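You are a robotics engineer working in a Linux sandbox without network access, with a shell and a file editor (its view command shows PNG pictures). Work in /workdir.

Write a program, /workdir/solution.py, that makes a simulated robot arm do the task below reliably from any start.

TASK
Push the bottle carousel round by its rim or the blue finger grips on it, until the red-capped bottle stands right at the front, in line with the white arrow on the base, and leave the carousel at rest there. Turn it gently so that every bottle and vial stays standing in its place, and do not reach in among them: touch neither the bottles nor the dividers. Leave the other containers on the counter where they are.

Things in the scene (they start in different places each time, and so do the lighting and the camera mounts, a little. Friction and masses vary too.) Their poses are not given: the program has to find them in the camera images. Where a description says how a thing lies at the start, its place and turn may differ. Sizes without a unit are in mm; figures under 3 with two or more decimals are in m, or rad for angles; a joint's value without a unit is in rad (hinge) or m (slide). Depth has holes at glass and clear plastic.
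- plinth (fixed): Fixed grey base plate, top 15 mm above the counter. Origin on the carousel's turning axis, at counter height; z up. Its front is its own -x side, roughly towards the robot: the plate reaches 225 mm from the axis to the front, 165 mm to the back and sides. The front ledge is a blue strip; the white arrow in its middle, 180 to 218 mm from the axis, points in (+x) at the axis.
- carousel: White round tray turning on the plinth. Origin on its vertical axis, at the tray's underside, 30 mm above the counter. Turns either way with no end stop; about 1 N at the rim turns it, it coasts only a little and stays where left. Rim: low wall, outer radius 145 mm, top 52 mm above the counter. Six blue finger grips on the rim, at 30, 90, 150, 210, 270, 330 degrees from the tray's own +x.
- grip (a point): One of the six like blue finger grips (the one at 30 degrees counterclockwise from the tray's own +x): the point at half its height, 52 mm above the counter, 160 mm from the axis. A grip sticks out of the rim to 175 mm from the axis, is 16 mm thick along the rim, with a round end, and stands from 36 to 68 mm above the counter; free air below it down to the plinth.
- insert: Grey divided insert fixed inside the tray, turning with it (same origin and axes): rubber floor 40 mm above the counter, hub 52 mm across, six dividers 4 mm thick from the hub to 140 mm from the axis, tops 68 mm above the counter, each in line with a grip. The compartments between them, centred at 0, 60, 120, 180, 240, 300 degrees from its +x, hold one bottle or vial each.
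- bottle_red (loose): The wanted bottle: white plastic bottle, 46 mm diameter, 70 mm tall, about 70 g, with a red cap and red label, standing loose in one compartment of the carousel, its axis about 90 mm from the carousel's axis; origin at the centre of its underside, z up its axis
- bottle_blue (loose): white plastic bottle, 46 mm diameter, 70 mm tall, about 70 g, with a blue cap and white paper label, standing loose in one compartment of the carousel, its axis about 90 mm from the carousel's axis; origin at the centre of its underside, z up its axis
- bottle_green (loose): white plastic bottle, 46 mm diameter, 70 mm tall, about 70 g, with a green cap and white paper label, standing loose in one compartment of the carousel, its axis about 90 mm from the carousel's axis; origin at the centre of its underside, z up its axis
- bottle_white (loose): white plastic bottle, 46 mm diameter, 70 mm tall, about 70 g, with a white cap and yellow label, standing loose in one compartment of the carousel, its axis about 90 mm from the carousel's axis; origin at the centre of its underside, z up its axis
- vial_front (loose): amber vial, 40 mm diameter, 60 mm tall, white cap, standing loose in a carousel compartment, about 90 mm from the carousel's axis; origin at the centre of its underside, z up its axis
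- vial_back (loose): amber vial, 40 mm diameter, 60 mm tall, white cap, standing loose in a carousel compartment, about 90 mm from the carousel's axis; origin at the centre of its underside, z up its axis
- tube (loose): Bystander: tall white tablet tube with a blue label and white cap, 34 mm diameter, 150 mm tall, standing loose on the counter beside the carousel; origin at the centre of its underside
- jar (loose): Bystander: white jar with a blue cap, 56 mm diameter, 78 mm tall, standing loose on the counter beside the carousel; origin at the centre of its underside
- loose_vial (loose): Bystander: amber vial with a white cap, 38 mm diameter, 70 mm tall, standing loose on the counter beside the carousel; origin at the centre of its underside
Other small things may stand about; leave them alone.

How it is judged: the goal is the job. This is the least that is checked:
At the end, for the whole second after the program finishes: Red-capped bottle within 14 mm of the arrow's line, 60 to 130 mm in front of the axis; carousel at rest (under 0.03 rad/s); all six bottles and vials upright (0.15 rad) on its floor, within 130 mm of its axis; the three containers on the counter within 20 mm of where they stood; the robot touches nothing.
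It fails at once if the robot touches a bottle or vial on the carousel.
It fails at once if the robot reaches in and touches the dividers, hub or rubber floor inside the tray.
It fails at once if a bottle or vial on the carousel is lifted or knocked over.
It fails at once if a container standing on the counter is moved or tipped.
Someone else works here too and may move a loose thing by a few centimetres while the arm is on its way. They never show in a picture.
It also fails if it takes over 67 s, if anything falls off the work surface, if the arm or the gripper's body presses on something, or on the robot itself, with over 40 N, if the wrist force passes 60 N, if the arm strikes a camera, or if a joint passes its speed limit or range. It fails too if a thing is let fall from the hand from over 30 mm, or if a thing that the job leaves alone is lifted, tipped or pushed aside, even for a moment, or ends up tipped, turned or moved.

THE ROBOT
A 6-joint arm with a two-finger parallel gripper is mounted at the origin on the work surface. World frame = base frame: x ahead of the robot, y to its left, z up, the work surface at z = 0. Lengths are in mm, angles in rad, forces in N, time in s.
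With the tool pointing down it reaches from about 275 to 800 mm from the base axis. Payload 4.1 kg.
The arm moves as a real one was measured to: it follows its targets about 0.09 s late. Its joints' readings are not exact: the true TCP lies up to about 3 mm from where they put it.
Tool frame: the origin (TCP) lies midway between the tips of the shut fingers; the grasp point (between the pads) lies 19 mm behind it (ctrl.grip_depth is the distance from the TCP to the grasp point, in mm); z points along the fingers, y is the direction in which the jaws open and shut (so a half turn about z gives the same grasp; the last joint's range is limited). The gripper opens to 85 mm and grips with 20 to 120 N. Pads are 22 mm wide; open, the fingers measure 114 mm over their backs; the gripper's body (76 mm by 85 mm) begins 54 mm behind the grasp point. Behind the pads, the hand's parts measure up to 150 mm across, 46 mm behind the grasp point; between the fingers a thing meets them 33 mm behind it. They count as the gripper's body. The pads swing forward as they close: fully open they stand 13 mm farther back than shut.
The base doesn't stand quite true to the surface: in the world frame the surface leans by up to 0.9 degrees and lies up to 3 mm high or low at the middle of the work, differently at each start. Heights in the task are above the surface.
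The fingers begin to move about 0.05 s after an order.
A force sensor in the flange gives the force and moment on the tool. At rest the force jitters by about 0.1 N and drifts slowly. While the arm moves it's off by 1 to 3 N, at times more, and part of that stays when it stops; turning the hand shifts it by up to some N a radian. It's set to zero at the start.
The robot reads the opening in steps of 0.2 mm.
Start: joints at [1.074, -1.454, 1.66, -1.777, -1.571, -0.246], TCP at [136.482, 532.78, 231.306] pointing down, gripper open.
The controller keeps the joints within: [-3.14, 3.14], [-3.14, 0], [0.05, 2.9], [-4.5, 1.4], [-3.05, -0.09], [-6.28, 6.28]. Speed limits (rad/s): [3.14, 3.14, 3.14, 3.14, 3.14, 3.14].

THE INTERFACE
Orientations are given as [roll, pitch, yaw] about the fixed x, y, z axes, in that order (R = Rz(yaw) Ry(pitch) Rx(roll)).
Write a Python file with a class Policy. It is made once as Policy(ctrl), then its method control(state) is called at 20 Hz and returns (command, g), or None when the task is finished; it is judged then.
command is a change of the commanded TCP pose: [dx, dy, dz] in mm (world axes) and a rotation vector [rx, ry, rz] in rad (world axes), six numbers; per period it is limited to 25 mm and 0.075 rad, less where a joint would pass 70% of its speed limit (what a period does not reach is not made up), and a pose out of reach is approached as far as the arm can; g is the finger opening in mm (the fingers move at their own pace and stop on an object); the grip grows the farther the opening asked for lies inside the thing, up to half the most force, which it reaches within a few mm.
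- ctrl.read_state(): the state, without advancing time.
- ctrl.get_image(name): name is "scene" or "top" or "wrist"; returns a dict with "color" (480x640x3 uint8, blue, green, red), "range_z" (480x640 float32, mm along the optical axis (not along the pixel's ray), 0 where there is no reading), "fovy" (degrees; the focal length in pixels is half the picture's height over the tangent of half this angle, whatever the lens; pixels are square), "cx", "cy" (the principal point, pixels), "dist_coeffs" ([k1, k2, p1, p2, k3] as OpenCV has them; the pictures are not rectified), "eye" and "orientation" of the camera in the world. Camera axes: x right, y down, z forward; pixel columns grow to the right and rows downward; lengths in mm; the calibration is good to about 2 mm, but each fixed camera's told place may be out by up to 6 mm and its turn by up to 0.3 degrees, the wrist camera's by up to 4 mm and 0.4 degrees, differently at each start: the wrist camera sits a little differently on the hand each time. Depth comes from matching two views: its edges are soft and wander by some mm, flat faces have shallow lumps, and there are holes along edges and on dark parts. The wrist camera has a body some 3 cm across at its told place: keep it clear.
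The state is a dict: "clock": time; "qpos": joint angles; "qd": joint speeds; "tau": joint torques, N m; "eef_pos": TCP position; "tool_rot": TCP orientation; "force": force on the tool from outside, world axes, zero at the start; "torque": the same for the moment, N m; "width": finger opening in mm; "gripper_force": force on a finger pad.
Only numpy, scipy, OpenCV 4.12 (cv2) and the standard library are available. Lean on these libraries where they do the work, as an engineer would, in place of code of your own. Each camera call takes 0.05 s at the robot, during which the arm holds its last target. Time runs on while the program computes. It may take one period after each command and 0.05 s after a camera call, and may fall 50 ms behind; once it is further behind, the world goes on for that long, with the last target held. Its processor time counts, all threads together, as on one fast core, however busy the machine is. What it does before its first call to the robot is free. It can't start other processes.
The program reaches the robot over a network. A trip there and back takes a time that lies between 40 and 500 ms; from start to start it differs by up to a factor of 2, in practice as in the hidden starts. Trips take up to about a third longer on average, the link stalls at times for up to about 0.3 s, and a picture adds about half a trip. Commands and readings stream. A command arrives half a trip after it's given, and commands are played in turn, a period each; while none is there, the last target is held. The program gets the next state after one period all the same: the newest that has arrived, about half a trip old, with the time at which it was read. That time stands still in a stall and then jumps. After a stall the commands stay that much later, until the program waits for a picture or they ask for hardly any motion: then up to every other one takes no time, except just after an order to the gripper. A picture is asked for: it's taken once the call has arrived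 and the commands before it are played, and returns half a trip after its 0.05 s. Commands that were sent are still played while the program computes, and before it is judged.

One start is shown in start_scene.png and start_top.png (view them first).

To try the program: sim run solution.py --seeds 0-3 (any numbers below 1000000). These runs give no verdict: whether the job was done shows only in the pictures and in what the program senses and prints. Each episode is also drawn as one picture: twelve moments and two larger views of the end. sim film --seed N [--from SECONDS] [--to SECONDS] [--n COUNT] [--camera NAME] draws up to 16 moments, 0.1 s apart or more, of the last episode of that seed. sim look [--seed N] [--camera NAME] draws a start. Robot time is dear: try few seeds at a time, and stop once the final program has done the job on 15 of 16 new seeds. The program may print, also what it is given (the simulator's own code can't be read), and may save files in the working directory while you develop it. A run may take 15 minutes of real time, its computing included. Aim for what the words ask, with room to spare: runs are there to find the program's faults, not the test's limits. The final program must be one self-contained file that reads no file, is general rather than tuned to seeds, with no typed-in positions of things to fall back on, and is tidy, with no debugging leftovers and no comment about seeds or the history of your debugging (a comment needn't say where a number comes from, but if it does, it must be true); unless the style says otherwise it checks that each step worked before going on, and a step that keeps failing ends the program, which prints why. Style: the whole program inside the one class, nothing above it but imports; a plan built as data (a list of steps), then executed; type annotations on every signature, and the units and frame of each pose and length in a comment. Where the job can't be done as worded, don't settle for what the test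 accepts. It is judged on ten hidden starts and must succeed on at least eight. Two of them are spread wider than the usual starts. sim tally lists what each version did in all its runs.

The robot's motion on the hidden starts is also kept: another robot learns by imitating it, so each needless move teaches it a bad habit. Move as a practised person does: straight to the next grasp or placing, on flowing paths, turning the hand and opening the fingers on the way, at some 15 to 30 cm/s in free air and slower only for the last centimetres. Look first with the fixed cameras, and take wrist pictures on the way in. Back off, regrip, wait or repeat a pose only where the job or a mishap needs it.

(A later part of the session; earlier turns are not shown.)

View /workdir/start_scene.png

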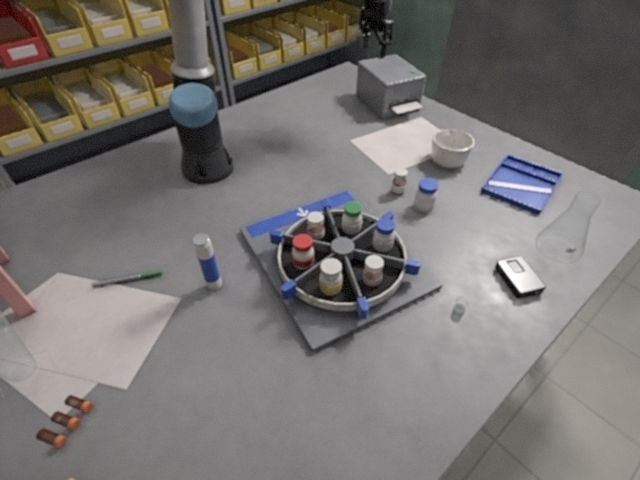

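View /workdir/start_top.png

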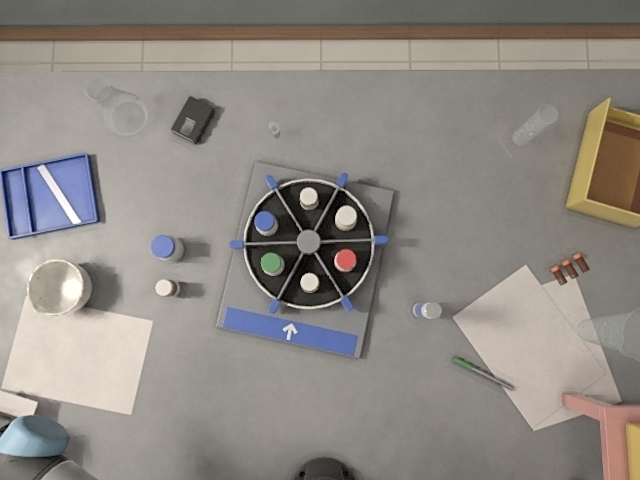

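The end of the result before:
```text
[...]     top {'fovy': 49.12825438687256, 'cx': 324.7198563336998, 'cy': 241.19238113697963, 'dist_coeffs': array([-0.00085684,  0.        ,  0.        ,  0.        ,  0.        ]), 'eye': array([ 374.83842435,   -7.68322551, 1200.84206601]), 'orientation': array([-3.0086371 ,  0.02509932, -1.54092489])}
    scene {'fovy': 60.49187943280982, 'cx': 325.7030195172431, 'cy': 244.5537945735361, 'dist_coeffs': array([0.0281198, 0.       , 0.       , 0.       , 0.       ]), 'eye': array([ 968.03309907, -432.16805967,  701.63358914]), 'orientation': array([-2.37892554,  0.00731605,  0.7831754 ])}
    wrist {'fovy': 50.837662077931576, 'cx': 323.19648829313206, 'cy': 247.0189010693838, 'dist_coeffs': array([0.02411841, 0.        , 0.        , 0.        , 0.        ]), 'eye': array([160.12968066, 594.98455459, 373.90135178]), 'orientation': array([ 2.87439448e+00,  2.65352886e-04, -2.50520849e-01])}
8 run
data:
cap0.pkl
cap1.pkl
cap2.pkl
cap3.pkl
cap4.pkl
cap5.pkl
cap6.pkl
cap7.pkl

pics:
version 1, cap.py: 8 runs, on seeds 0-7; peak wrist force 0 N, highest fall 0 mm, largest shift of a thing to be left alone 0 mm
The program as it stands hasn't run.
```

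```bash
cd /workdir; cat > v.py <<'E'
import pickle,numpy as np,cv2
from scipy.spatial.transform import Rotation as R
ims=[];
for k in range(8):
    d=pickle.load(open(f"data/cap{k}.pkl","rb"))
    ims.append(d["top"]["color"])
cv2.imwrite("a.png",np.vstack([np.hstack(ims[i:i+3] if i<6 else ims[6:]+[pickle.load(open("data/cap0.pkl","rb"))["wrist"]["color"]]) for i in (0,3,6)]))
d=pickle.load(open(f"data/cap2.pkl","rb"))
out=[]
for n in("top","scene"):
    m=d[n];f=240/np.tan(np.radians(m["fovy"]/2));K=np.array([[f,0,m["cx"]],[0,f,m["cy"]],[0,0,1]])
    u,v=np.meshgrid(np.arange(640.),np.arange(480.))
    xy=cv2.undistortPoints(np.stack([u,v],-1).reshape(-1,1,2),K,m["dist_coeffs"]).reshape(480,640,2)
    P=np.dstack([xy,np.ones((480,640))])*m["range_z"][...,None]@R.from_euler("xyz",m["orientation"]).as_matrix().T+m["eye"]
    h=cv2.applyColorMap(np.clip((P[...,2]+20)*1.6,0,255).astype(np.uint8),cv2.COLORMAP_TURBO);h[m["range_z"]==0]=0
    out.append(np.hstack([cv2.resize(x[130:380,130:470],None,fx=2.8,fy=2.8,interpolation=cv2.INTER_NEAREST) for x in (m["color"],h)]))
cv2.imwrite("b.png",np.vstack(out))
E
python3 v.py
```

View /workdir/a.png

View /workdir/b.png

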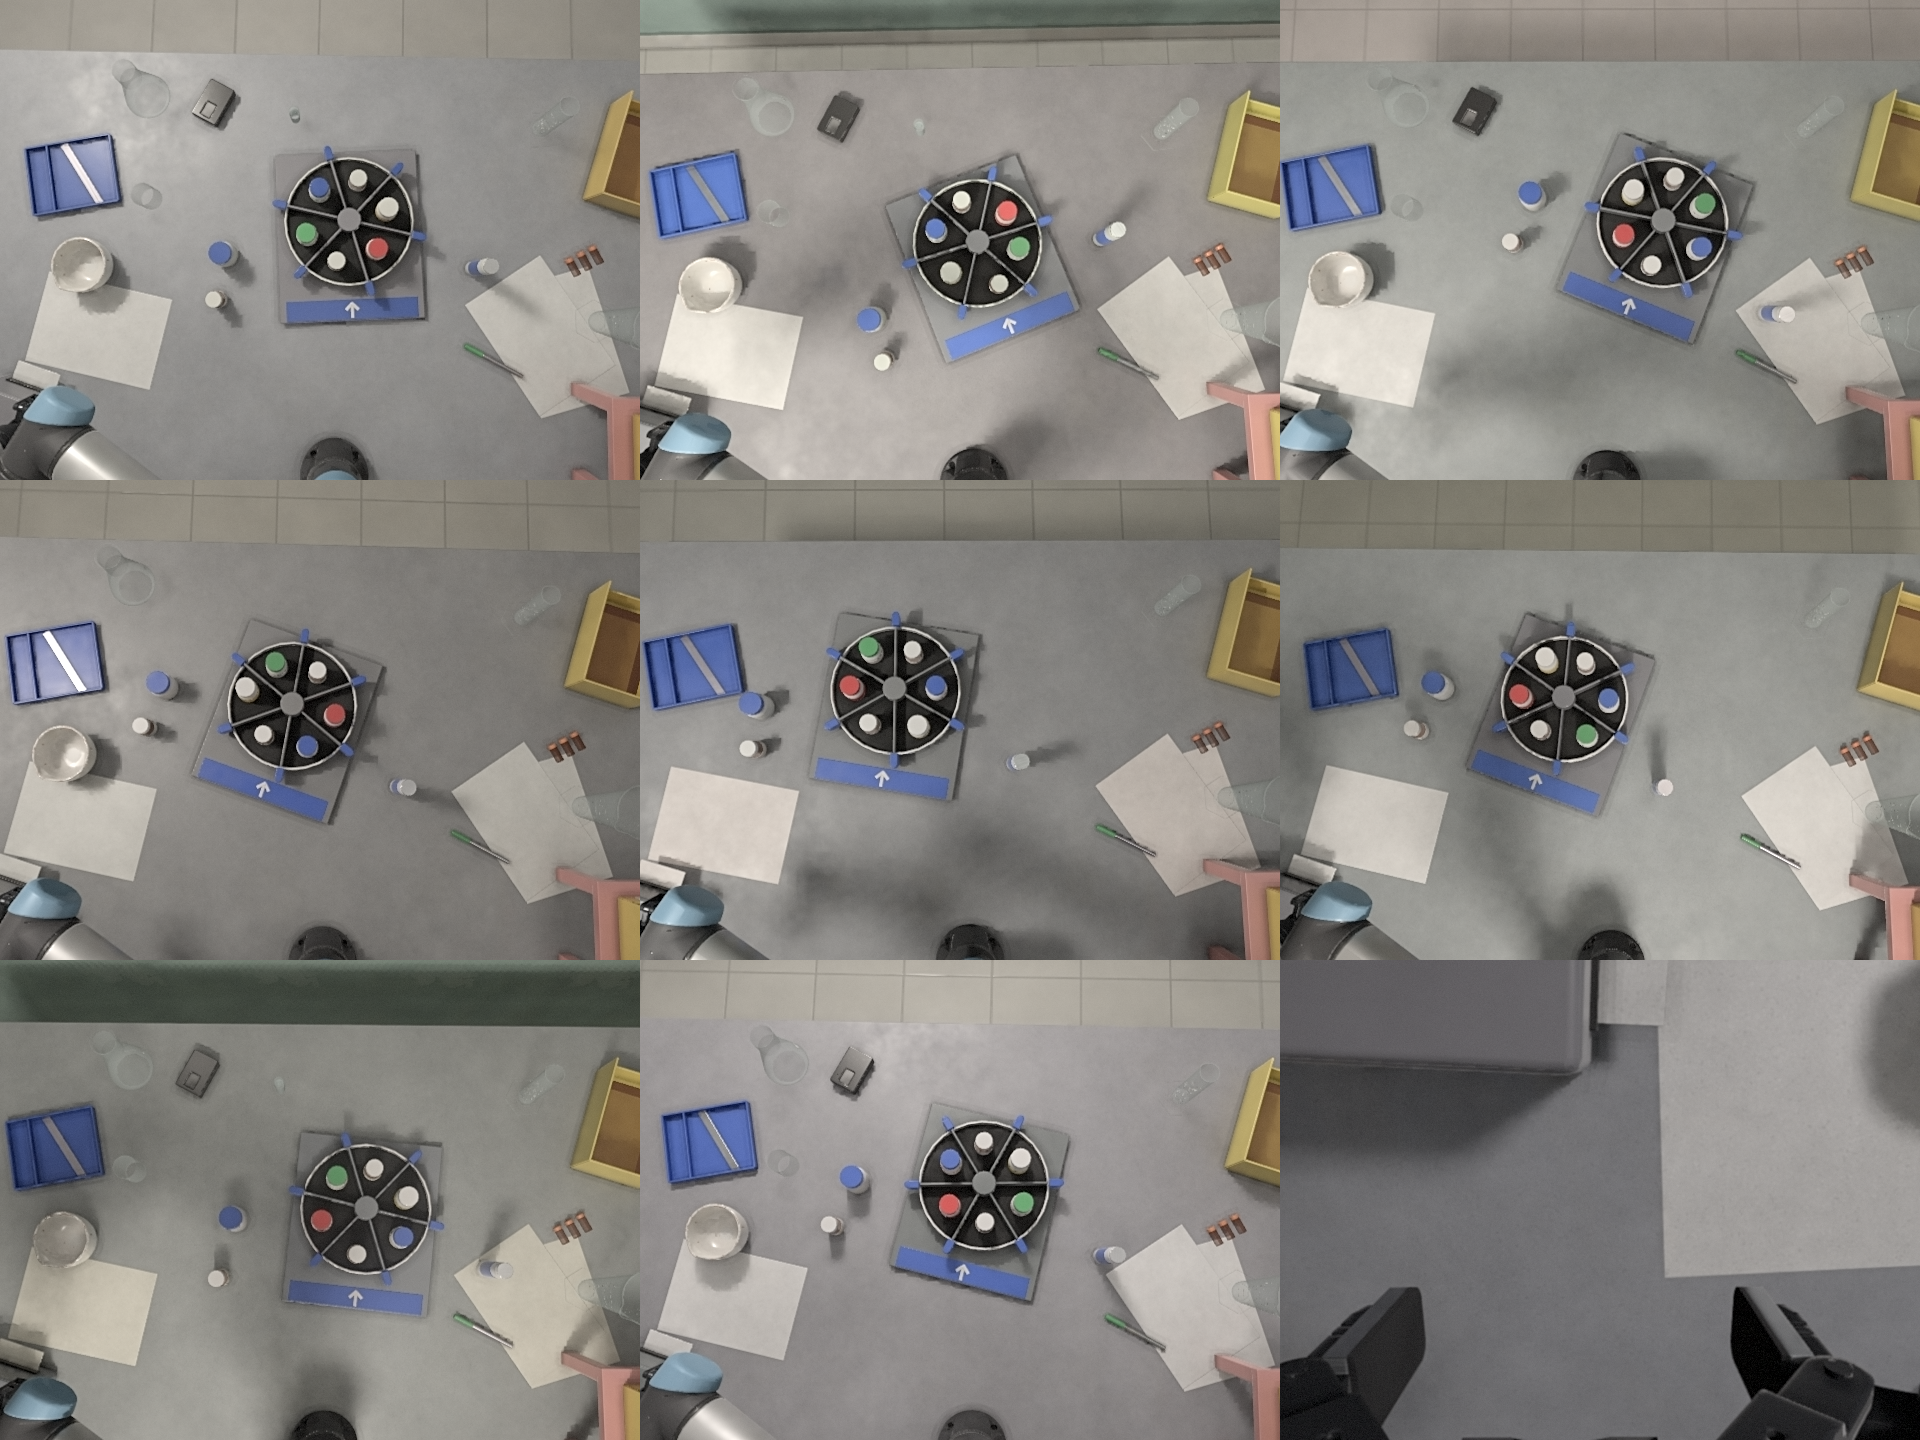

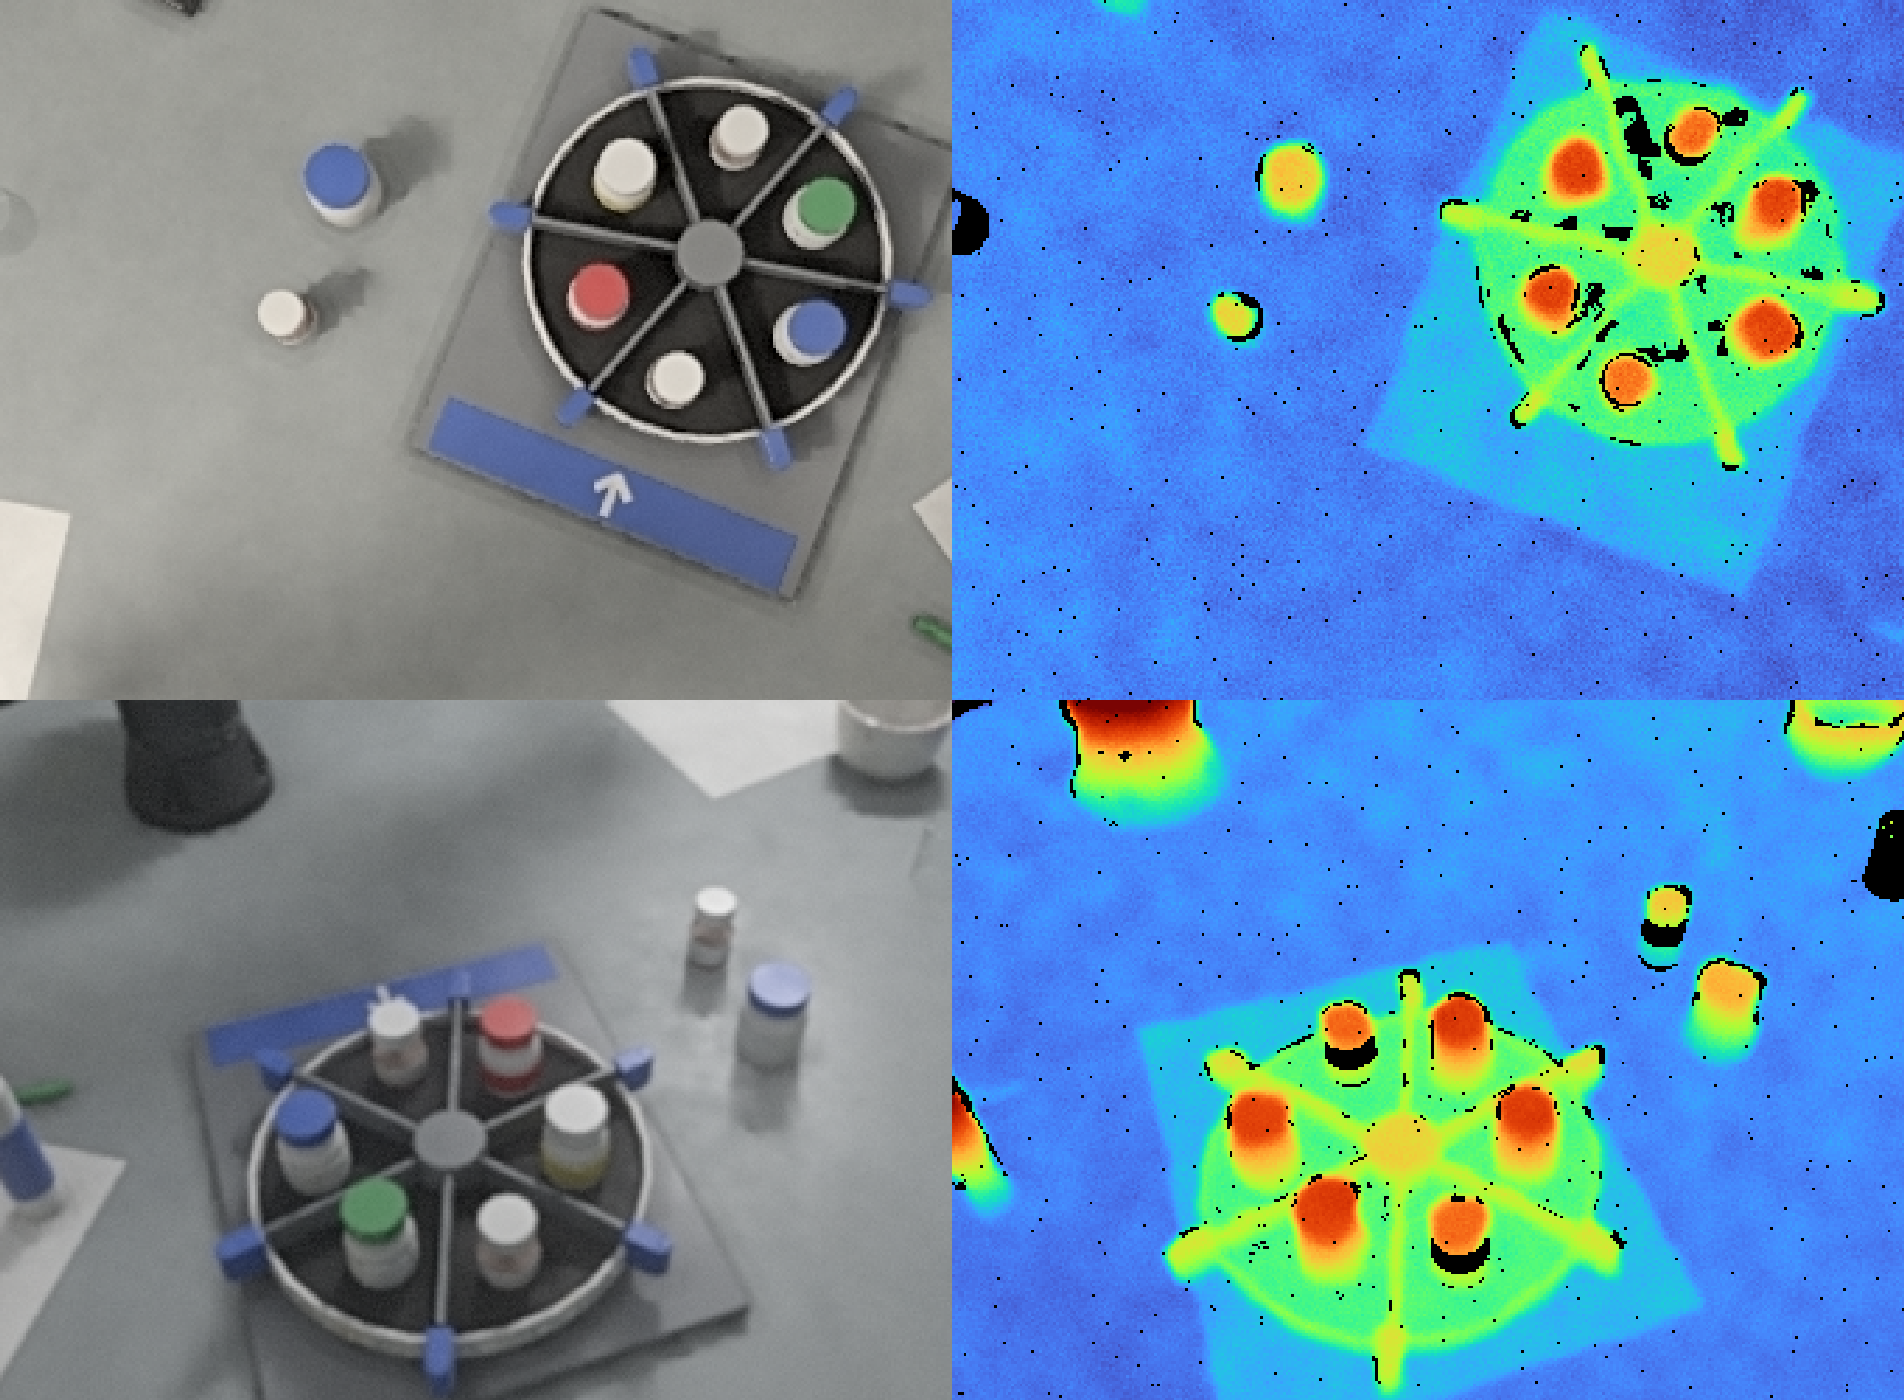

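```bash
cd /workdir; cat > solution.py <<'E'
from collections.abc import Callable, Iterator
from typing import Any, NamedTuple

import cv2
import numpy as np
from scipy.interpolate import BPoly
from scipy.ndimage import gaussian_filter1d
from scipy.optimize import least_squares
from scipy.spatial.transform import Rotation


class Policy:
    """Turns the carousel by pushing one finger grip along an arc with the shut fingers.

    Lengths are in mm, angles in rad, times in s and forces in N. Frames:
      world    the robot's base frame.
      counter  the world frame, levelled so that the counter is z = 0. Everything is in this
               frame unless a comment names another.
      grip     origin on the carousel's axis, x out along a grip, z up from the counter.
      hand     origin at the TCP, x towards the wrist camera, y along the jaws, z up.
    A pose is [x, y, z, yaw] of the TCP (mm, rad; counter frame) with the tool pointing down,
    a path is an array of poses, and a bearing is an angle about the carousel's axis (rad,
    counterclockwise from the counter frame's x).
    """

    # The scene (mm; heights above the counter, radii from the carousel's axis).
    GRIP_RADIUS = 160.0
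    GRIP_MIDDLE = 52.0
    GRIP_TOP = 68.0
    LEDGE_TOP = 15.0
    ARROW_RADIUS = 199.0
    CAP_MIDDLE = 104.0
    GRIP_PITCH = np.pi / 3  # rad between neighbouring grips

    # The TCP during a stroke (mm, grip frame).
    PUSH_RADIUS = 167.0
    PUSH_HEIGHT = 50.0
    HOVER_HEIGHT = 140.0
    TOUCH_OFFSET = 17.0  # beside the grip's middle plane when the finger touches the grip
    ENTRY_GAP = 16.0  # farther off than that on the way down and up

    # The hand as boxes open to the top: x from, x to, half width in y, underside (mm, hand frame).
    HAND_BOXES = ((-13, 13, 25, 0), (-22, 22, 75, 35), (-40, 40, 75, 70), (-45, 85, 45, 120))
    LEAST_CLEARANCE = 10.0  # mm from the hand to anything standing about
    GOOD_CLEARANCE = 55.0  # mm; still clear if that thing is moved a few centimetres
    REACH = (290.0, 785.0)  # mm from the base axis to the TCP
    WRIST_RANGE = 6.0  # rad either way
    FINGER_OPENING = 1.0  # mm

    PERIOD = 0.05  # s
    FREE_SPEED = 270.0  # mm/s
    PUSH_SPEED = 150.0  # mm/s
    TOUCH_SPEED = 50.0  # mm/s
    FREE_ACCELERATION = 700.0  # mm/s^2
    PUSH_ACCELERATION = 300.0  # mm/s^2
    YAW_LEVER = 220.0  # mm of travel that a turn of the hand by 1 rad counts as
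    FORCE_LIMIT = 15.0  # N

    TRIM_TOLERANCE = 4.0  # mm short of the arrow's line from which the push is carried on
    GOAL_TOLERANCE = 7.0  # mm from the arrow's line
    ATTEMPTS = 4

    class StepFailed(Exception):
        """A step's check did not pass; the message says why."""

    class Step(NamedTuple):
        name: str
        action: Callable[[], Iterator[np.ndarray] | None]  # yields commands if it moves the arm

    class Frame(NamedTuple):
        """Maps a camera's idea of the world to the counter frame: turn @ p + shift."""

        turn: np.ndarray
        shift: np.ndarray  # mm

    class View(NamedTuple):
        """One picture in the counter frame."""

        eye: np.ndarray  # mm
        rays: np.ndarray  # per pixel, mm per mm of depth
        points: np.ndarray  # per pixel, mm; NaN without a reading
        depth: np.ndarray  # per pixel, mm along the optical axis
        blue: np.ndarray
        red: np.ndarray
        focal: float  # pixels

    class Stroke(NamedTuple):
        grip: float  # bearing of the pushed grip before the push, rad
        turn: float  # rad, counterclockwise
        facing: float  # the hand's yaw less the grip's bearing, rad

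    def __init__(self, ctrl: Any) -> None:
        self.ctrl = ctrl
        self.state: dict[str, Any] = {}
        self.pixel_rays: dict[str, np.ndarray] = {}  # per camera, in its own axes, z = 1
        self.frames: dict[str, Policy.Frame] = {}  # per fixed camera, and "robot"
        self.axis = np.zeros(2)  # the carousel's axis, mm
        self.front = 0.0  # bearing of the arrow, rad
        self.phase = 0.0  # bearing of one of the grips, rad
        self.cap = np.zeros(2)  # the red cap, mm
        self.obstacles = np.empty((0, 3))  # points on the things about the carousel, mm
        self.stroke = self.Stroke(0.0, 0.0, 0.0)
        self.registered = False  # whether the wrist camera has tied the robot to the carousel
        self.target = np.zeros(4)  # commanded TCP [x, y, z, yaw], mm and rad, world frame
        self.home = np.zeros(4)  # the TCP at the start, likewise
        self.commands = self._execute()

    def control(self, state: dict[str, Any]) -> tuple[np.ndarray, float] | None:
        self.state = state
        command = next(self.commands, None)
        return None if command is None else (command, self.FINGER_OPENING)

    # ---- The plan ----

    def _plan(self) -> list[Step]:
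        """The steps from here to the end: from the start, or picking up after a failed step."""
        if "robot" in self.frames:
            opening = [self.Step("withdraw", self._withdraw), self.Step("look", self._look)]
        else:
            opening = [self.Step("survey", self._survey)]
        return opening + [
            self.Step("choose a stroke", self._choose_stroke),
            self.Step("approach", self._approach),
            self.Step("sight the grip", self._sight_grip),
            self.Step("push", self._push),
            self.Step("trim", self._trim),
            self.Step("withdraw", self._withdraw),
            self.Step("confirm", self._confirm),
        ]

    def _execute(self) -> Iterator[np.ndarray]:
        self.home = np.append(self.state["eef_pos"], self.state["tool_rot"][2])
        self.target = self.home.copy()
        for _ in range(self.ATTEMPTS):
            for step in self._plan():
                try:
                    yield from step.action() or ()
                except self.StepFailed as error:
                    reason = f"{step.name}: {error}"
                    print(f"Step failed - {reason}")
                    break
            else:
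                print(f"Done: the red cap is {abs(self._miss()):.1f} mm from the arrow's line.")
                return
        print(f"Giving up after {self.ATTEMPTS} attempts - {reason}")
        if "robot" in self.frames:
            try:
                yield from self._withdraw()
            except self.StepFailed as error:
                print(f"Could not withdraw: {error}")

    # ---- The steps ----

    def _survey(self) -> None:
        """Finds the counter, the carousel, the arrow, the red cap and what stands about."""
        top = self._levelled_view("top")
        self.axis, self.phase = self._fit_carousel(self._find_grips(top))
        self.front = self._find_arrow(top)
        cap = self._find_cap(top)
        if cap is None:
            raise self.StepFailed("no red cap on the carousel")
        self.cap = cap
        scene_cap = self._find_cap(self._levelled_view("scene"))
        if scene_cap is None:
            del self.frames["scene"]
        else:
            self._shift_frame("scene", np.append(cap - scene_cap, 0.0))
        self.frames["robot"] = self.frames["top"]
        self.obstacles = self._find_obstacles(top)

    def _look(self) -> Iterator[np.ndarray]:
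        """Finds the red cap again, taking the arm back out of the way if it hides it."""
        if self._observe():
            return
        home = self._from_world(self.home)
        pose = self._pose()
        yield from self._follow(self._curve(pose, np.r_[pose[:2], home[2], pose[3]], home))
        yield from self._settle()
        if not self._observe():
            raise self.StepFailed("the red cap is not to be seen")

    def _choose_stroke(self) -> None:
        """Picks the grip, the way round and the hand's facing that make the shortest safe job."""
        short_way = self._turn_to_go()
        yaw = self._pose()[3]  # rad
        for turn in (short_way, short_way - np.copysign(2 * np.pi, short_way)):
            costs = {}
            for grip in self.phase + self.GRIP_PITCH * np.arange(6):
                nearest = np.pi * np.floor((yaw - grip) / np.pi)
                for facing in (nearest, nearest + np.pi):
                    stroke = self.Stroke(grip, turn, facing)
                    costs[stroke] = self._cost(stroke)
            self.stroke = min(costs, key=costs.get)
            if np.isfinite(costs[self.stroke]):
                return
        raise self.StepFailed("no grip has a free arc within reach")

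    def _approach(self) -> Iterator[np.ndarray]:
        yield from self._follow(self._approach_path(self.stroke))

    def _sight_grip(self) -> Iterator[np.ndarray]:
        """From just above the grip, corrects the aim and checks that the stroke still fits."""
        self._observe()
        self._register(self._view("wrist", self.frames["robot"]))
        yield from self._settle()
        turn = self.stroke.turn + self._wrap(self._turn_to_go() - self.stroke.turn)
        if turn * self.stroke.turn < 0:
            raise self.StepFailed("the carousel now has to turn the other way")
        self.stroke = self.stroke._replace(turn=turn)
        if self._clearance(self._arc(self.stroke)) < self.LEAST_CLEARANCE:
            raise self.StepFailed("something now stands in the way")

    def _push(self) -> Iterator[np.ndarray]:
        """Comes down beside the grip, meets it slowly and takes it round, in one movement."""
        stroke = self.stroke
        beside = self._push_pose(stroke, 0.0, self.ENTRY_GAP, self.PUSH_HEIGHT)
        above = beside + [0, 0, 20, 0]
        arc = self._arc(stroke)
        descent = self._curve(self._pose(), above + [0, 0, 35, 0], above)
        bend = self._curve(above, beside, arc[0])
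        path = np.vstack([descent, bend, arc])
        speeds = np.repeat([self.FREE_SPEED, self.PUSH_SPEED], [len(descent), len(bend) + len(arc)])
        speeds[np.linalg.norm(path[:, :3] - arc[0, :3], axis=1) < 7.0] = self.TOUCH_SPEED
        yield from self._follow(path, speeds, self.PUSH_ACCELERATION)
        yield from self._settle()

    def _trim(self) -> Iterator[np.ndarray]:
        """With the finger still at the grip, pushes on if the cap has stopped a little short."""
        if not self._observe() or abs(self._miss()) < self.TRIM_TOLERANCE:
            return
        stroke = self.stroke
        rest = stroke._replace(grip=stroke.grip + stroke.turn, turn=self._turn_to_go())
        arc = self._arc(rest)
        onward = rest.turn * stroke.turn > 0 and abs(rest.turn) < self.GRIP_PITCH / 2
        if onward and self._reachable(arc) and self._clearance(arc) >= self.LEAST_CLEARANCE:
            self.stroke = rest
            yield from self._follow(arc, self.PUSH_SPEED, self.PUSH_ACCELERATION)
            yield from self._settle()

    def _withdraw(self) -> Iterator[np.ndarray]:
        """Eases off the grip and rises clear of the bottles."""
        pose = self._pose()
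        if pose[2] > self.HOVER_HEIGHT - 15.0:
            return
        outward = pose[:2] - self.axis
        back = np.sign(self.stroke.turn) * np.array([outward[1], -outward[0]])
        off = pose + np.r_[back * self.ENTRY_GAP / 2 / np.linalg.norm(back), 0, 0]
        clear = np.r_[off[:2], self.HOVER_HEIGHT, off[3]]
        yield from self._follow(self._curve(pose, off, off, clear), guarded=False)
        yield from self._settle()

    def _confirm(self) -> Iterator[np.ndarray]:
        yield from self._look()
        if abs(self._miss()) > self.GOAL_TOLERANCE or abs(self._turn_to_go()) > np.pi / 2:
            raise self.StepFailed(f"the cap is {np.degrees(self._turn_to_go()):.0f} degrees off")

    # ---- Strokes ----

    def _turn_to_go(self) -> float:
        """The shorter turn that brings the red cap to the front, rad."""
        return self._wrap(self.front - self._bearing(self.cap))

    def _miss(self) -> float:
        """The red cap's distance from the arrow's line, mm, signed."""
        return float(np.linalg.norm(self.cap - self.axis) * np.sin(self._turn_to_go()))

    def _push_pose(self, stroke: Stroke, turned: float, gap: float, height: float) -> np.ndarray:
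        """The pose `gap` mm behind the grip and `height` mm up, once it has `turned` (rad)."""
        bearing = stroke.grip + turned
        behind = np.copysign(self.TOUCH_OFFSET + gap, stroke.turn)  # mm, along the grip frame's -y
        place = (self.axis + self.PUSH_RADIUS * self._direction(bearing)
                 - behind * self._direction(bearing + np.pi / 2))
        return np.array([*place, height, bearing + stroke.facing])

    def _arc(self, stroke: Stroke, count: int = 120) -> np.ndarray:
        """The path of the hand while it pushes."""
        return np.array([self._push_pose(stroke, turned, 0.0, self.PUSH_HEIGHT)
                         for turned in np.linspace(0.0, stroke.turn, count)])

    def _approach_path(self, stroke: Stroke, count: int = 80) -> np.ndarray:
        """The path from here that curves down to the pose above the stroke's start."""
        pose = self._pose()
        hover = self._push_pose(stroke, 0.0, self.ENTRY_GAP, self.HOVER_HEIGHT)
        crest = np.r_[hover[:2], max(pose[2], hover[2]), hover[3]]
        return self._curve(pose, (pose + crest) / 2, crest, hover, count=count)

    def _cost(self, stroke: Stroke) -> float:
        """Travel in mm, plus penalties for passing close to things and for hiding the result."""
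        path = np.vstack([self._approach_path(stroke, 12), self._arc(stroke, 16)])
        if not self._reachable(path):
            return np.inf
        clearance = self._clearance(path)
        if clearance < self.LEAST_CLEARANCE:
            return np.inf
        return self._step_lengths(path).sum() + 10.0 * max(0.0, self.GOOD_CLEARANCE - clearance)

    def _reachable(self, path: np.ndarray) -> bool:
        distance = np.linalg.norm(path[:, :2], axis=1)  # mm from the base axis
        wrist = np.arctan2(path[:, 1], path[:, 0]) - path[:, 3]  # rad, about the last joint's angle
        return bool(self.REACH[0] < distance.min() and distance.max() < self.REACH[1]
                    and np.abs(wrist).max() < self.WRIST_RANGE)

    def _clearance(self, path: np.ndarray) -> float:
        """The least distance between the hand on this path and the things about, mm."""
        return float(self._hand_distances(path, self.obstacles).min(initial=np.inf))

    def _hand_distances(self, path: np.ndarray, points: np.ndarray) -> np.ndarray:
        """Each point's least distance from the hand on this path, mm."""
        offset = points[None] - path[:, None, :3]
        cos, sin = np.cos(path[:, 3:]), np.sin(path[:, 3:])
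        x = cos * offset[..., 0] + sin * offset[..., 1]  # mm, hand frame
        y = np.abs(cos * offset[..., 1] - sin * offset[..., 0])
        squares = [(x - np.clip(x, x_from, x_to)) ** 2 + np.maximum(y - half_width, 0) ** 2
                   + np.maximum(underside - offset[..., 2], 0) ** 2
                   for x_from, x_to, half_width, underside in self.HAND_BOXES]
        return np.sqrt(np.min(squares, axis=(0, 1)))

    # ---- Motion ----

    def _pose(self) -> np.ndarray:
        """The commanded pose."""
        return self._from_world(self.target)

    def _from_world(self, pose: np.ndarray) -> np.ndarray:
        frame = self.frames["robot"]
        return np.append(frame.turn @ pose[:3] + frame.shift, pose[3])

    def _to_world(self, pose: np.ndarray) -> np.ndarray:
        frame = self.frames["robot"]
        return np.append(frame.turn.T @ (pose[:3] - frame.shift), pose[3])

    @staticmethod
    def _curve(*poses: np.ndarray, count: int = 80) -> np.ndarray:
        """The Bezier path with these control poses."""
        return BPoly(np.array(poses)[:, None], [0, 1])(np.linspace(0, 1, count))

    def _step_lengths(self, path: np.ndarray) -> np.ndarray:
        """From each pose to the next, mm: the travel or the hand's turn, whichever counts more."""
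        steps = np.diff(path, axis=0)
        return np.maximum(np.linalg.norm(steps[:, :3], axis=1), self.YAW_LEVER * np.abs(steps[:, 3]))

    def _timed(self, path: np.ndarray, speeds: float | np.ndarray, acceleration: float) -> np.ndarray:
        """One pose per period, from rest to rest, within the speeds (mm/s) and acceleration (mm/s^2)."""
        lengths = self._step_lengths(path)
        along = np.r_[0.0, np.cumsum(lengths)]  # mm
        limits = np.broadcast_to(speeds, along.shape) ** 2
        limits[[0, -1]] = 0.0
        squares = np.min(limits + 2 * acceleration * np.abs(along[:, None] - along), axis=1)
        speed = np.maximum(np.sqrt(squares), 1e-3)
        times = np.r_[0.0, np.cumsum(2 * lengths / (speed[1:] + speed[:-1]))]
        ticks = np.arange(0.0, times[-1] + 2 * self.PERIOD, self.PERIOD)
        progress = gaussian_filter1d(np.interp(ticks, times, along), 0.8, mode="nearest")
        progress[-1] = along[-1]
        return np.column_stack([np.interp(progress, along, column) for column in path.T])

    def _follow(self, path: np.ndarray, speeds: float | np.ndarray = FREE_SPEED,
                acceleration: float = FREE_ACCELERATION, guarded: bool = True) -> Iterator[np.ndarray]:
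        """Yields the commands (world axes) for a path; if guarded, an undue force ends it."""
        force_before = np.array(self.state["force"])
        for pose in self._timed(path, speeds, acceleration):
            force = np.linalg.norm(self.state["force"] - force_before)
            if guarded and force > self.FORCE_LIMIT:
                raise self.StepFailed(f"the hand met a force of {force:.0f} N")
            change = self._to_world(pose) - self.target
            self.target = self.target + change
            yield np.r_[change[:3], 0.0, 0.0, change[3]]

    def _settle(self) -> Iterator[np.ndarray]:
        """Checks that the arm arrives at its target; if it does not, adopts where it is."""
        for _ in range(round(1.5 / self.PERIOD)):
            state = self.ctrl.read_state()
            yaw_error = self._wrap(state["tool_rot"][2] - self.target[3])  # rad
            error = np.append(state["eef_pos"] - self.target[:3], yaw_error)  # mm, rad; world frame
            if np.linalg.norm(error[:3]) < 4.0 and abs(yaw_error) < 0.05:
                return
            yield np.zeros(6)
        self.target = self.target + error
        raise self.StepFailed(f"the arm stopped {np.linalg.norm(error[:3]):.0f} mm from its target")

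    # ---- Pictures ----

    def _view(self, camera: str, frame: Frame) -> View:
        """Takes a picture and maps it through `frame`."""
        image = self.ctrl.get_image(camera)
        depth = image["range_z"]
        rows, columns = depth.shape
        focal = rows / 2 / np.tan(np.radians(image["fovy"]) / 2)
        if camera not in self.pixel_rays:
            matrix = np.array([[focal, 0, image["cx"]], [0, focal, image["cy"]], [0, 0, 1]])
            pixels = np.dstack(np.meshgrid(np.arange(columns), np.arange(rows))).astype(np.float32)
            flat = cv2.undistortPoints(pixels.reshape(-1, 1, 2), matrix, np.array(image["dist_coeffs"]))
            self.pixel_rays[camera] = cv2.convertPointsToHomogeneous(flat).reshape(rows, columns, 3)
        turn = frame.turn @ Rotation.from_euler("xyz", image["orientation"]).as_matrix()
        rays = cv2.transform(self.pixel_rays[camera], turn)
        eye = (frame.turn @ image["eye"] + frame.shift).astype(np.float32)
        points = eye + rays * np.where(depth > 0, depth, np.nan)[..., None]
        hue, saturation, value = cv2.split(cv2.cvtColor(image["color"], cv2.COLOR_BGR2HSV))
        coloured = (saturation > 65) & (value > 45)
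        blue = coloured & (hue > 100) & (hue < 130)
        red = coloured & ((hue < 8) | (hue > 170))
        return self.View(eye, rays, points, depth, blue, red, focal)

    def _levelled_view(self, camera: str) -> View:
        """Takes a fixed camera's picture, fits the counter in it and keeps that camera's frame."""
        view = self._view(camera, self.Frame(np.eye(3), np.zeros(3)))
        points = view.points[::6, ::6].reshape(-1, 3).astype(float)  # mm, world frame
        distance = np.linalg.norm(points[:, :2], axis=1)
        points = points[(np.abs(points[:, 2]) < 30.0) & (distance > 150.0) & (distance < 900.0)]
        if len(points) < 200:
            raise self.StepFailed(f"the {camera} camera does not see the counter")
        design = np.c_[points[:, :2], np.ones(len(points))]
        near = np.ones(len(points), bool)
        for band in (10.0, 7.0, 5.0, 4.0, 4.0):  # mm either side of the plane
            plane = np.linalg.lstsq(design[near], points[near, 2], rcond=None)[0]
            near = np.abs(design @ plane - points[:, 2]) < band
        turn = Rotation.align_vectors([[0, 0, 1]], [[-plane[0], -plane[1], 1]])[0].as_matrix()
        shift = -turn[:, 2] * plane[2]
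        self.frames[camera] = self.Frame(turn, shift)
        return view._replace(eye=turn @ view.eye + shift, rays=cv2.transform(view.rays, turn),
                             points=cv2.transform(view.points, np.c_[turn, shift]))

    def _shift_frame(self, name: str, shift: np.ndarray) -> None:
        """Moves what is seen through this frame by `shift`, mm."""
        self.frames[name] = self.frames[name]._replace(shift=self.frames[name].shift + shift)

    def _observe(self) -> bool:
        """Updates the cap, the grips and the obstacles from the first fixed camera to see the cap."""
        for camera in ("scene", "top"):
            if camera not in self.frames:
                continue
            view = self._view(camera, self.frames[camera])
            self.obstacles = self._thinned(np.vstack([self.obstacles, self._find_obstacles(view)]))
            cap = self._find_cap(view)
            grips = self._on_ring(self._find_grips(view), self.axis)
            if cap is not None and len(grips) >= 2:
                self.cap = cap
                self.phase = self._phase(grips, self.axis)
                return True
        return False

    def _register(self, view: View) -> None:
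        """Corrects the aim by where the wrist camera sees the chosen grip.

        The first difference is the top camera's calibration error; later ones are the grip's own.
        """
        expected = self.axis + self.GRIP_RADIUS * self._direction(self.stroke.grip)  # mm
        for blob in self._blobs(view.blue & ~(view.points[..., 2] < 32.0), 200):
            heights = view.points[blob][:, 2]  # mm
            if np.isfinite(heights).mean() < 0.3:
                continue
            rise = np.nanpercentile(heights, 70) - self.GRIP_TOP  # mm
            seen = self._on_plane(view, blob, self.GRIP_MIDDLE + rise).mean(axis=0)  # mm
            if abs(rise) > 15.0 or np.linalg.norm(seen - expected) > 25.0:
                continue
            if self.registered:
                turned = self._wrap(self._bearing(seen) - self.stroke.grip)
                self.stroke = self.stroke._replace(grip=self.stroke.grip + turned)
            else:
                self._shift_frame("robot", 0.8 * np.append(expected - seen, -rise))
                self.registered = True
            return
        raise self.StepFailed("the wrist camera does not find the grip")

    @staticmethod
    def _blobs(mask: np.ndarray, least: int) -> list[tuple[np.ndarray, np.ndarray]]:
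        """The rows and columns of each connected patch of at least `least` pixels."""
        _, labels, stats, _ = cv2.connectedComponentsWithStats(mask.astype(np.uint8))
        blobs = []
        for label, (left, top, width, height, area) in enumerate(stats):
            if label and area >= least:
                rows, columns = np.nonzero(labels[top:top + height, left:left + width] == label)
                blobs.append((rows + top, columns + left))
        return blobs

    @staticmethod
    def _on_plane(view: View, blob: tuple[np.ndarray, np.ndarray], height: float) -> np.ndarray:
        """Where these pixels' rays meet the level `height` mm above the counter: [x, y], mm."""
        rays = view.rays[blob].astype(float)
        return view.eye[:2] + rays[:, :2] * (height - view.eye[2]) / rays[:, 2:]

    def _patches(self, view: View, colour: np.ndarray, low: float, high: float,
                 level: float) -> list[tuple[np.ndarray, float]]:
        """The patches of a colour that stand between `low` and `high`, as seen at `level` (mm).

        Gives each one's middle ([x, y], mm) and its area square to the line of sight (mm^2).
        """
        patches = []
        for blob in self._blobs(colour, 20):
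            heights = view.points[blob][:, 2]
            if np.isfinite(heights).any() and low < np.nanmedian(heights) < high:
                depth = (level - view.eye[2]) / view.rays[blob][:, 2].mean()  # mm
                patches.append((self._on_plane(view, blob, level).mean(axis=0),
                                len(heights) * (depth / view.focal) ** 2))
        return patches

    def _find_grips(self, view: View) -> np.ndarray:
        """The middles of the blue patches of a grip's height and size: [x, y], mm."""
        raised = view.blue & ~(view.points[..., 2] < 28.0)
        patches = self._patches(view, raised, 40.0, 78.0, self.GRIP_MIDDLE)
        return np.array([middle for middle, area in patches if 200 < area < 1600]).reshape(-1, 2)

    def _on_ring(self, grips: np.ndarray, axis: np.ndarray) -> np.ndarray:
        """Those of the places ([x, y], mm) that lie as far from `axis` as a grip does."""
        return grips[np.abs(np.linalg.norm(grips - axis, axis=1) - self.GRIP_RADIUS) < 12.0]

    @staticmethod
    def _phase(grips: np.ndarray, axis: np.ndarray) -> float:
        """The bearing of one grip (rad) that fits all these places ([x, y], mm) best."""
        bearings = np.arctan2(*(grips - axis).T[::-1])
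        return float(np.angle(np.exp(6j * bearings).sum()) / 6)

    def _fit_carousel(self, grips: np.ndarray) -> tuple[np.ndarray, float]:
        """The axis ([x, y], mm) and one grip's bearing (rad), from places that may be grips."""
        sixth = Rotation.from_euler("z", self.GRIP_PITCH).as_matrix()[:2, :2]
        # Two neighbouring grips and the axis make an equilateral triangle.
        guesses = [a + sixth @ (b - a) for a in grips for b in grips
                   if abs(np.linalg.norm(b - a) - self.GRIP_RADIUS) < 15.0]
        counts = [len(self._on_ring(grips, guess)) for guess in guesses]
        if max(counts, default=0) < 4:
            raise self.StepFailed("fewer than four grips are to be seen")
        guess = guesses[int(np.argmax(counts))]
        ring = self._on_ring(grips, guess)
        phase = self._phase(ring, guess)
        slots = np.round((np.arctan2(*(ring - guess).T[::-1]) - phase) / self.GRIP_PITCH)

        def residuals(fit: np.ndarray) -> np.ndarray:
            spokes = self._direction(fit[2] + slots * self.GRIP_PITCH).T
            return (fit[:2] + self.GRIP_RADIUS * spokes - ring).ravel()

        fit = least_squares(residuals, [*guess, phase], loss="soft_l1", f_scale=2.0).x
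        return fit[:2], float(fit[2])

    def _find_arrow(self, view: View) -> float:
        """The bearing (rad) of the arrow: the gap in the middle of the blue ledge."""
        for blob in self._blobs(view.blue & ~(view.points[..., 2] > 35.0), 500):
            places = self._on_plane(view, blob, self.LEDGE_TOP)
            if abs(np.linalg.norm(places.mean(axis=0) - self.axis) - self.ARROW_RADIUS) > 25.0:
                continue
            ledge = np.zeros(view.blue.shape, np.uint8)
            cv2.fillConvexPoly(ledge, cv2.convexHull(np.column_stack(blob[::-1]).astype(np.int32)), 1)
            inside = cv2.erode(ledge, np.ones((3, 3), np.uint8)) > 0
            for gap in self._blobs(inside & ~view.blue, 20):
                arrow = self._on_plane(view, gap, self.LEDGE_TOP).mean(axis=0)
                if np.linalg.norm(arrow - places.mean(axis=0)) < 20.0:
                    return self._bearing(arrow)
        raise self.StepFailed("the arrow is not to be seen")

    def _find_cap(self, view: View) -> np.ndarray | None:
        """The red cap's place ([x, y], mm), if the whole of it is in sight."""
        for middle, area in self._patches(view, view.red, 92.0, 125.0, self.CAP_MIDDLE):
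            if np.linalg.norm(middle - self.axis) < 135.0 and area > 1100.0:
                return middle
        return None

    def _find_obstacles(self, view: View) -> np.ndarray:
        """Points (mm) on what stands about the carousel, less the robot and blurred depth edges."""
        window = np.ones((3, 3), np.uint8)
        sharp = cv2.morphologyEx(view.depth, cv2.MORPH_GRADIENT, window) < 25.0
        heights = view.points[..., 2]
        standing = (sharp & (heights > 28.0) & (heights < 240.0)).astype(np.uint8)
        points = view.points[cv2.morphologyEx(standing, cv2.MORPH_OPEN, window) > 0]
        radius = np.linalg.norm(points[:, :2] - self.axis, axis=1)
        off_base = np.linalg.norm(points[:, :2], axis=1) > 240.0
        points = self._thinned(points[(radius > 195.0) & (radius < 430.0) & off_base])
        return points[self._hand_distances(self._pose()[None], points) > 25.0]

    @staticmethod
    def _thinned(points: np.ndarray) -> np.ndarray:
        """The highest of the points (mm) in each 8 mm square of the counter."""
        points = points[np.argsort(-points[:, 2])]
        cells = np.round(points[:, :2] / 8.0) @ [1.0, 1j]
        return points[np.unique(cells, return_index=True)[1]]

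    # ---- Angles ----

    def _bearing(self, place: np.ndarray) -> float:
        """The bearing (rad) of a place ([x, y], mm)."""
        return float(np.arctan2(place[1] - self.axis[1], place[0] - self.axis[0]))

    @staticmethod
    def _direction(angle: float | np.ndarray) -> np.ndarray:
        return np.array([np.cos(angle), np.sin(angle)])

    @staticmethod
    def _wrap(angle: float) -> float:
        return float((angle + np.pi) % (2 * np.pi) - np.pi)
E
cat > off.py <<'E'
import pickle,numpy as np,time,glob
from solution import Policy
np.set_printoptions(precision=1,suppress=True,linewidth=200)
class C:
    def __init__(s,d): s.d=d
    def get_image(s,n): return s.d[n]
for fn in sorted(glob.glob("data/cap*.pkl")):
    d=pickle.load(open(fn,"rb")); p=Policy(C(d)); p.state=d["state"]
    p.target=np.append(p.state["eef_pos"],1.32)
    t=time.process_time(); p._survey(); t1=time.process_time(); p._choose_stroke(); t2=time.process_time()
    print(fn,"axis",p.axis,"front %.1f turn %.1f phase %.1f"%tuple(np.degrees([p.front,p._turn_to_go(),p.phase])),"r %.1f"%np.linalg.norm(p.cap-p.axis),"cap in comp %.1f"%(np.degrees(p._bearing(p.cap)-p.phase)%60),np.degrees(p.stroke),"t %.2f %.2f"%(t1-t,t2-t1),len(p.obstacles),"minr %.0f"%np.linalg.norm(p.obstacles[:,:2]-p.axis,axis=1).min(),"clr %.0f"%p._clearance(p._arc(p.stroke)))
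    for n in("top","scene"):
        v=p._view(n,p.frames[n]); g=p._find_grips(v); a,ph=p._fit_carousel(g)
        print("  ",n,p.frames[n].shift,np.degrees(p.frames[n].turn[2,:2]),"axis",a-p.axis,"ph %.1f"%(np.degrees(ph-p.phase+np.pi/6)%60-30),np.linalg.norm(g-a,axis=1),[round(x[1]) for x in p._patches(v,v.red,92,125,104)],[round(x[1]) for x in p._patches(v,v.blue& ~(v.points[..., 2] < 28.0),40,78,52)], "minr %.0f"%np.linalg.norm(p._find_obstacles(v)[:,:2]-p.axis,axis=1).min())
        if n=="top":
          for b in p._blobs(v.blue&~(v.points[...,2]>35),500):
            q=p._on_plane(v,b,15)
            if np.linalg.norm(q.mean(0)-p.axis)<230:
                e=np.linalg.svd(q-q.mean(0),full_matrices=False)[2][1]; print("     strip normal diff %.2f"%((np.degrees(np.arctan2(e[1],e[0])-p.front)+90)%180-90))
    t=time.process_time(); p._observe(); print("   observe %.3f"%(time.process_time()-t))
E
python3 off.py
```

```text
data/cap0.pkl axis [562.2 -24.4] front -176.4 turn -41.1 phase 18.2 r 89.3 cap in comp 26.5 [ 138.2  -41.1 -180. ] t 0.12 0.01 75 minr 271 clr 72
   top [0.1 0.  5.4] [-0.8 -0.1] axis [ 0. -0.] ph -0.0 [159.1 158.9 158.9 158.8 293.8 159.6 158.7] [1745] [400, 467, 424, 516, 1846, 201, 384, 523] minr 271
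     strip normal diff 0.04
   scene [ 3.  -7.7 13.7] [-0.9 -0.1] axis [-4.5  0.7] ph 0.6 [167.2 159.2 159.4 159.4 305.6 158. ] [1732] [1690, 354, 851, 952, 1122, 1432, 790] minr 259
   observe 0.017
data/cap1.pkl axis [529.5 -10.7] front -159.7 turn -113.3 phase -13.6 r 89.5 cap in comp 27.2 [ 106.4 -113.3    0. ] t 0.11 0.01 66 minr 273 clr 63
   top [-0.   0.   1.8] [ 0.8 -0.2] axis [ 0. -0.] ph -0.0 [160.1 159.9 159.2 280.4 160.  160.4 160. ] [1925] [587, 540, 543, 417, 517, 501, 447, 1896] minr 273
     strip normal diff 0.30
Traceback (most recent call last):
  File "/workdir/off.py", line 13, in <module>
    v=p._view(n,p.frames[n]); g=p._find_grips(v); a,ph=p._fit_carousel(g)
                ~~~~~~~~^^^
KeyError: 'scene'
```

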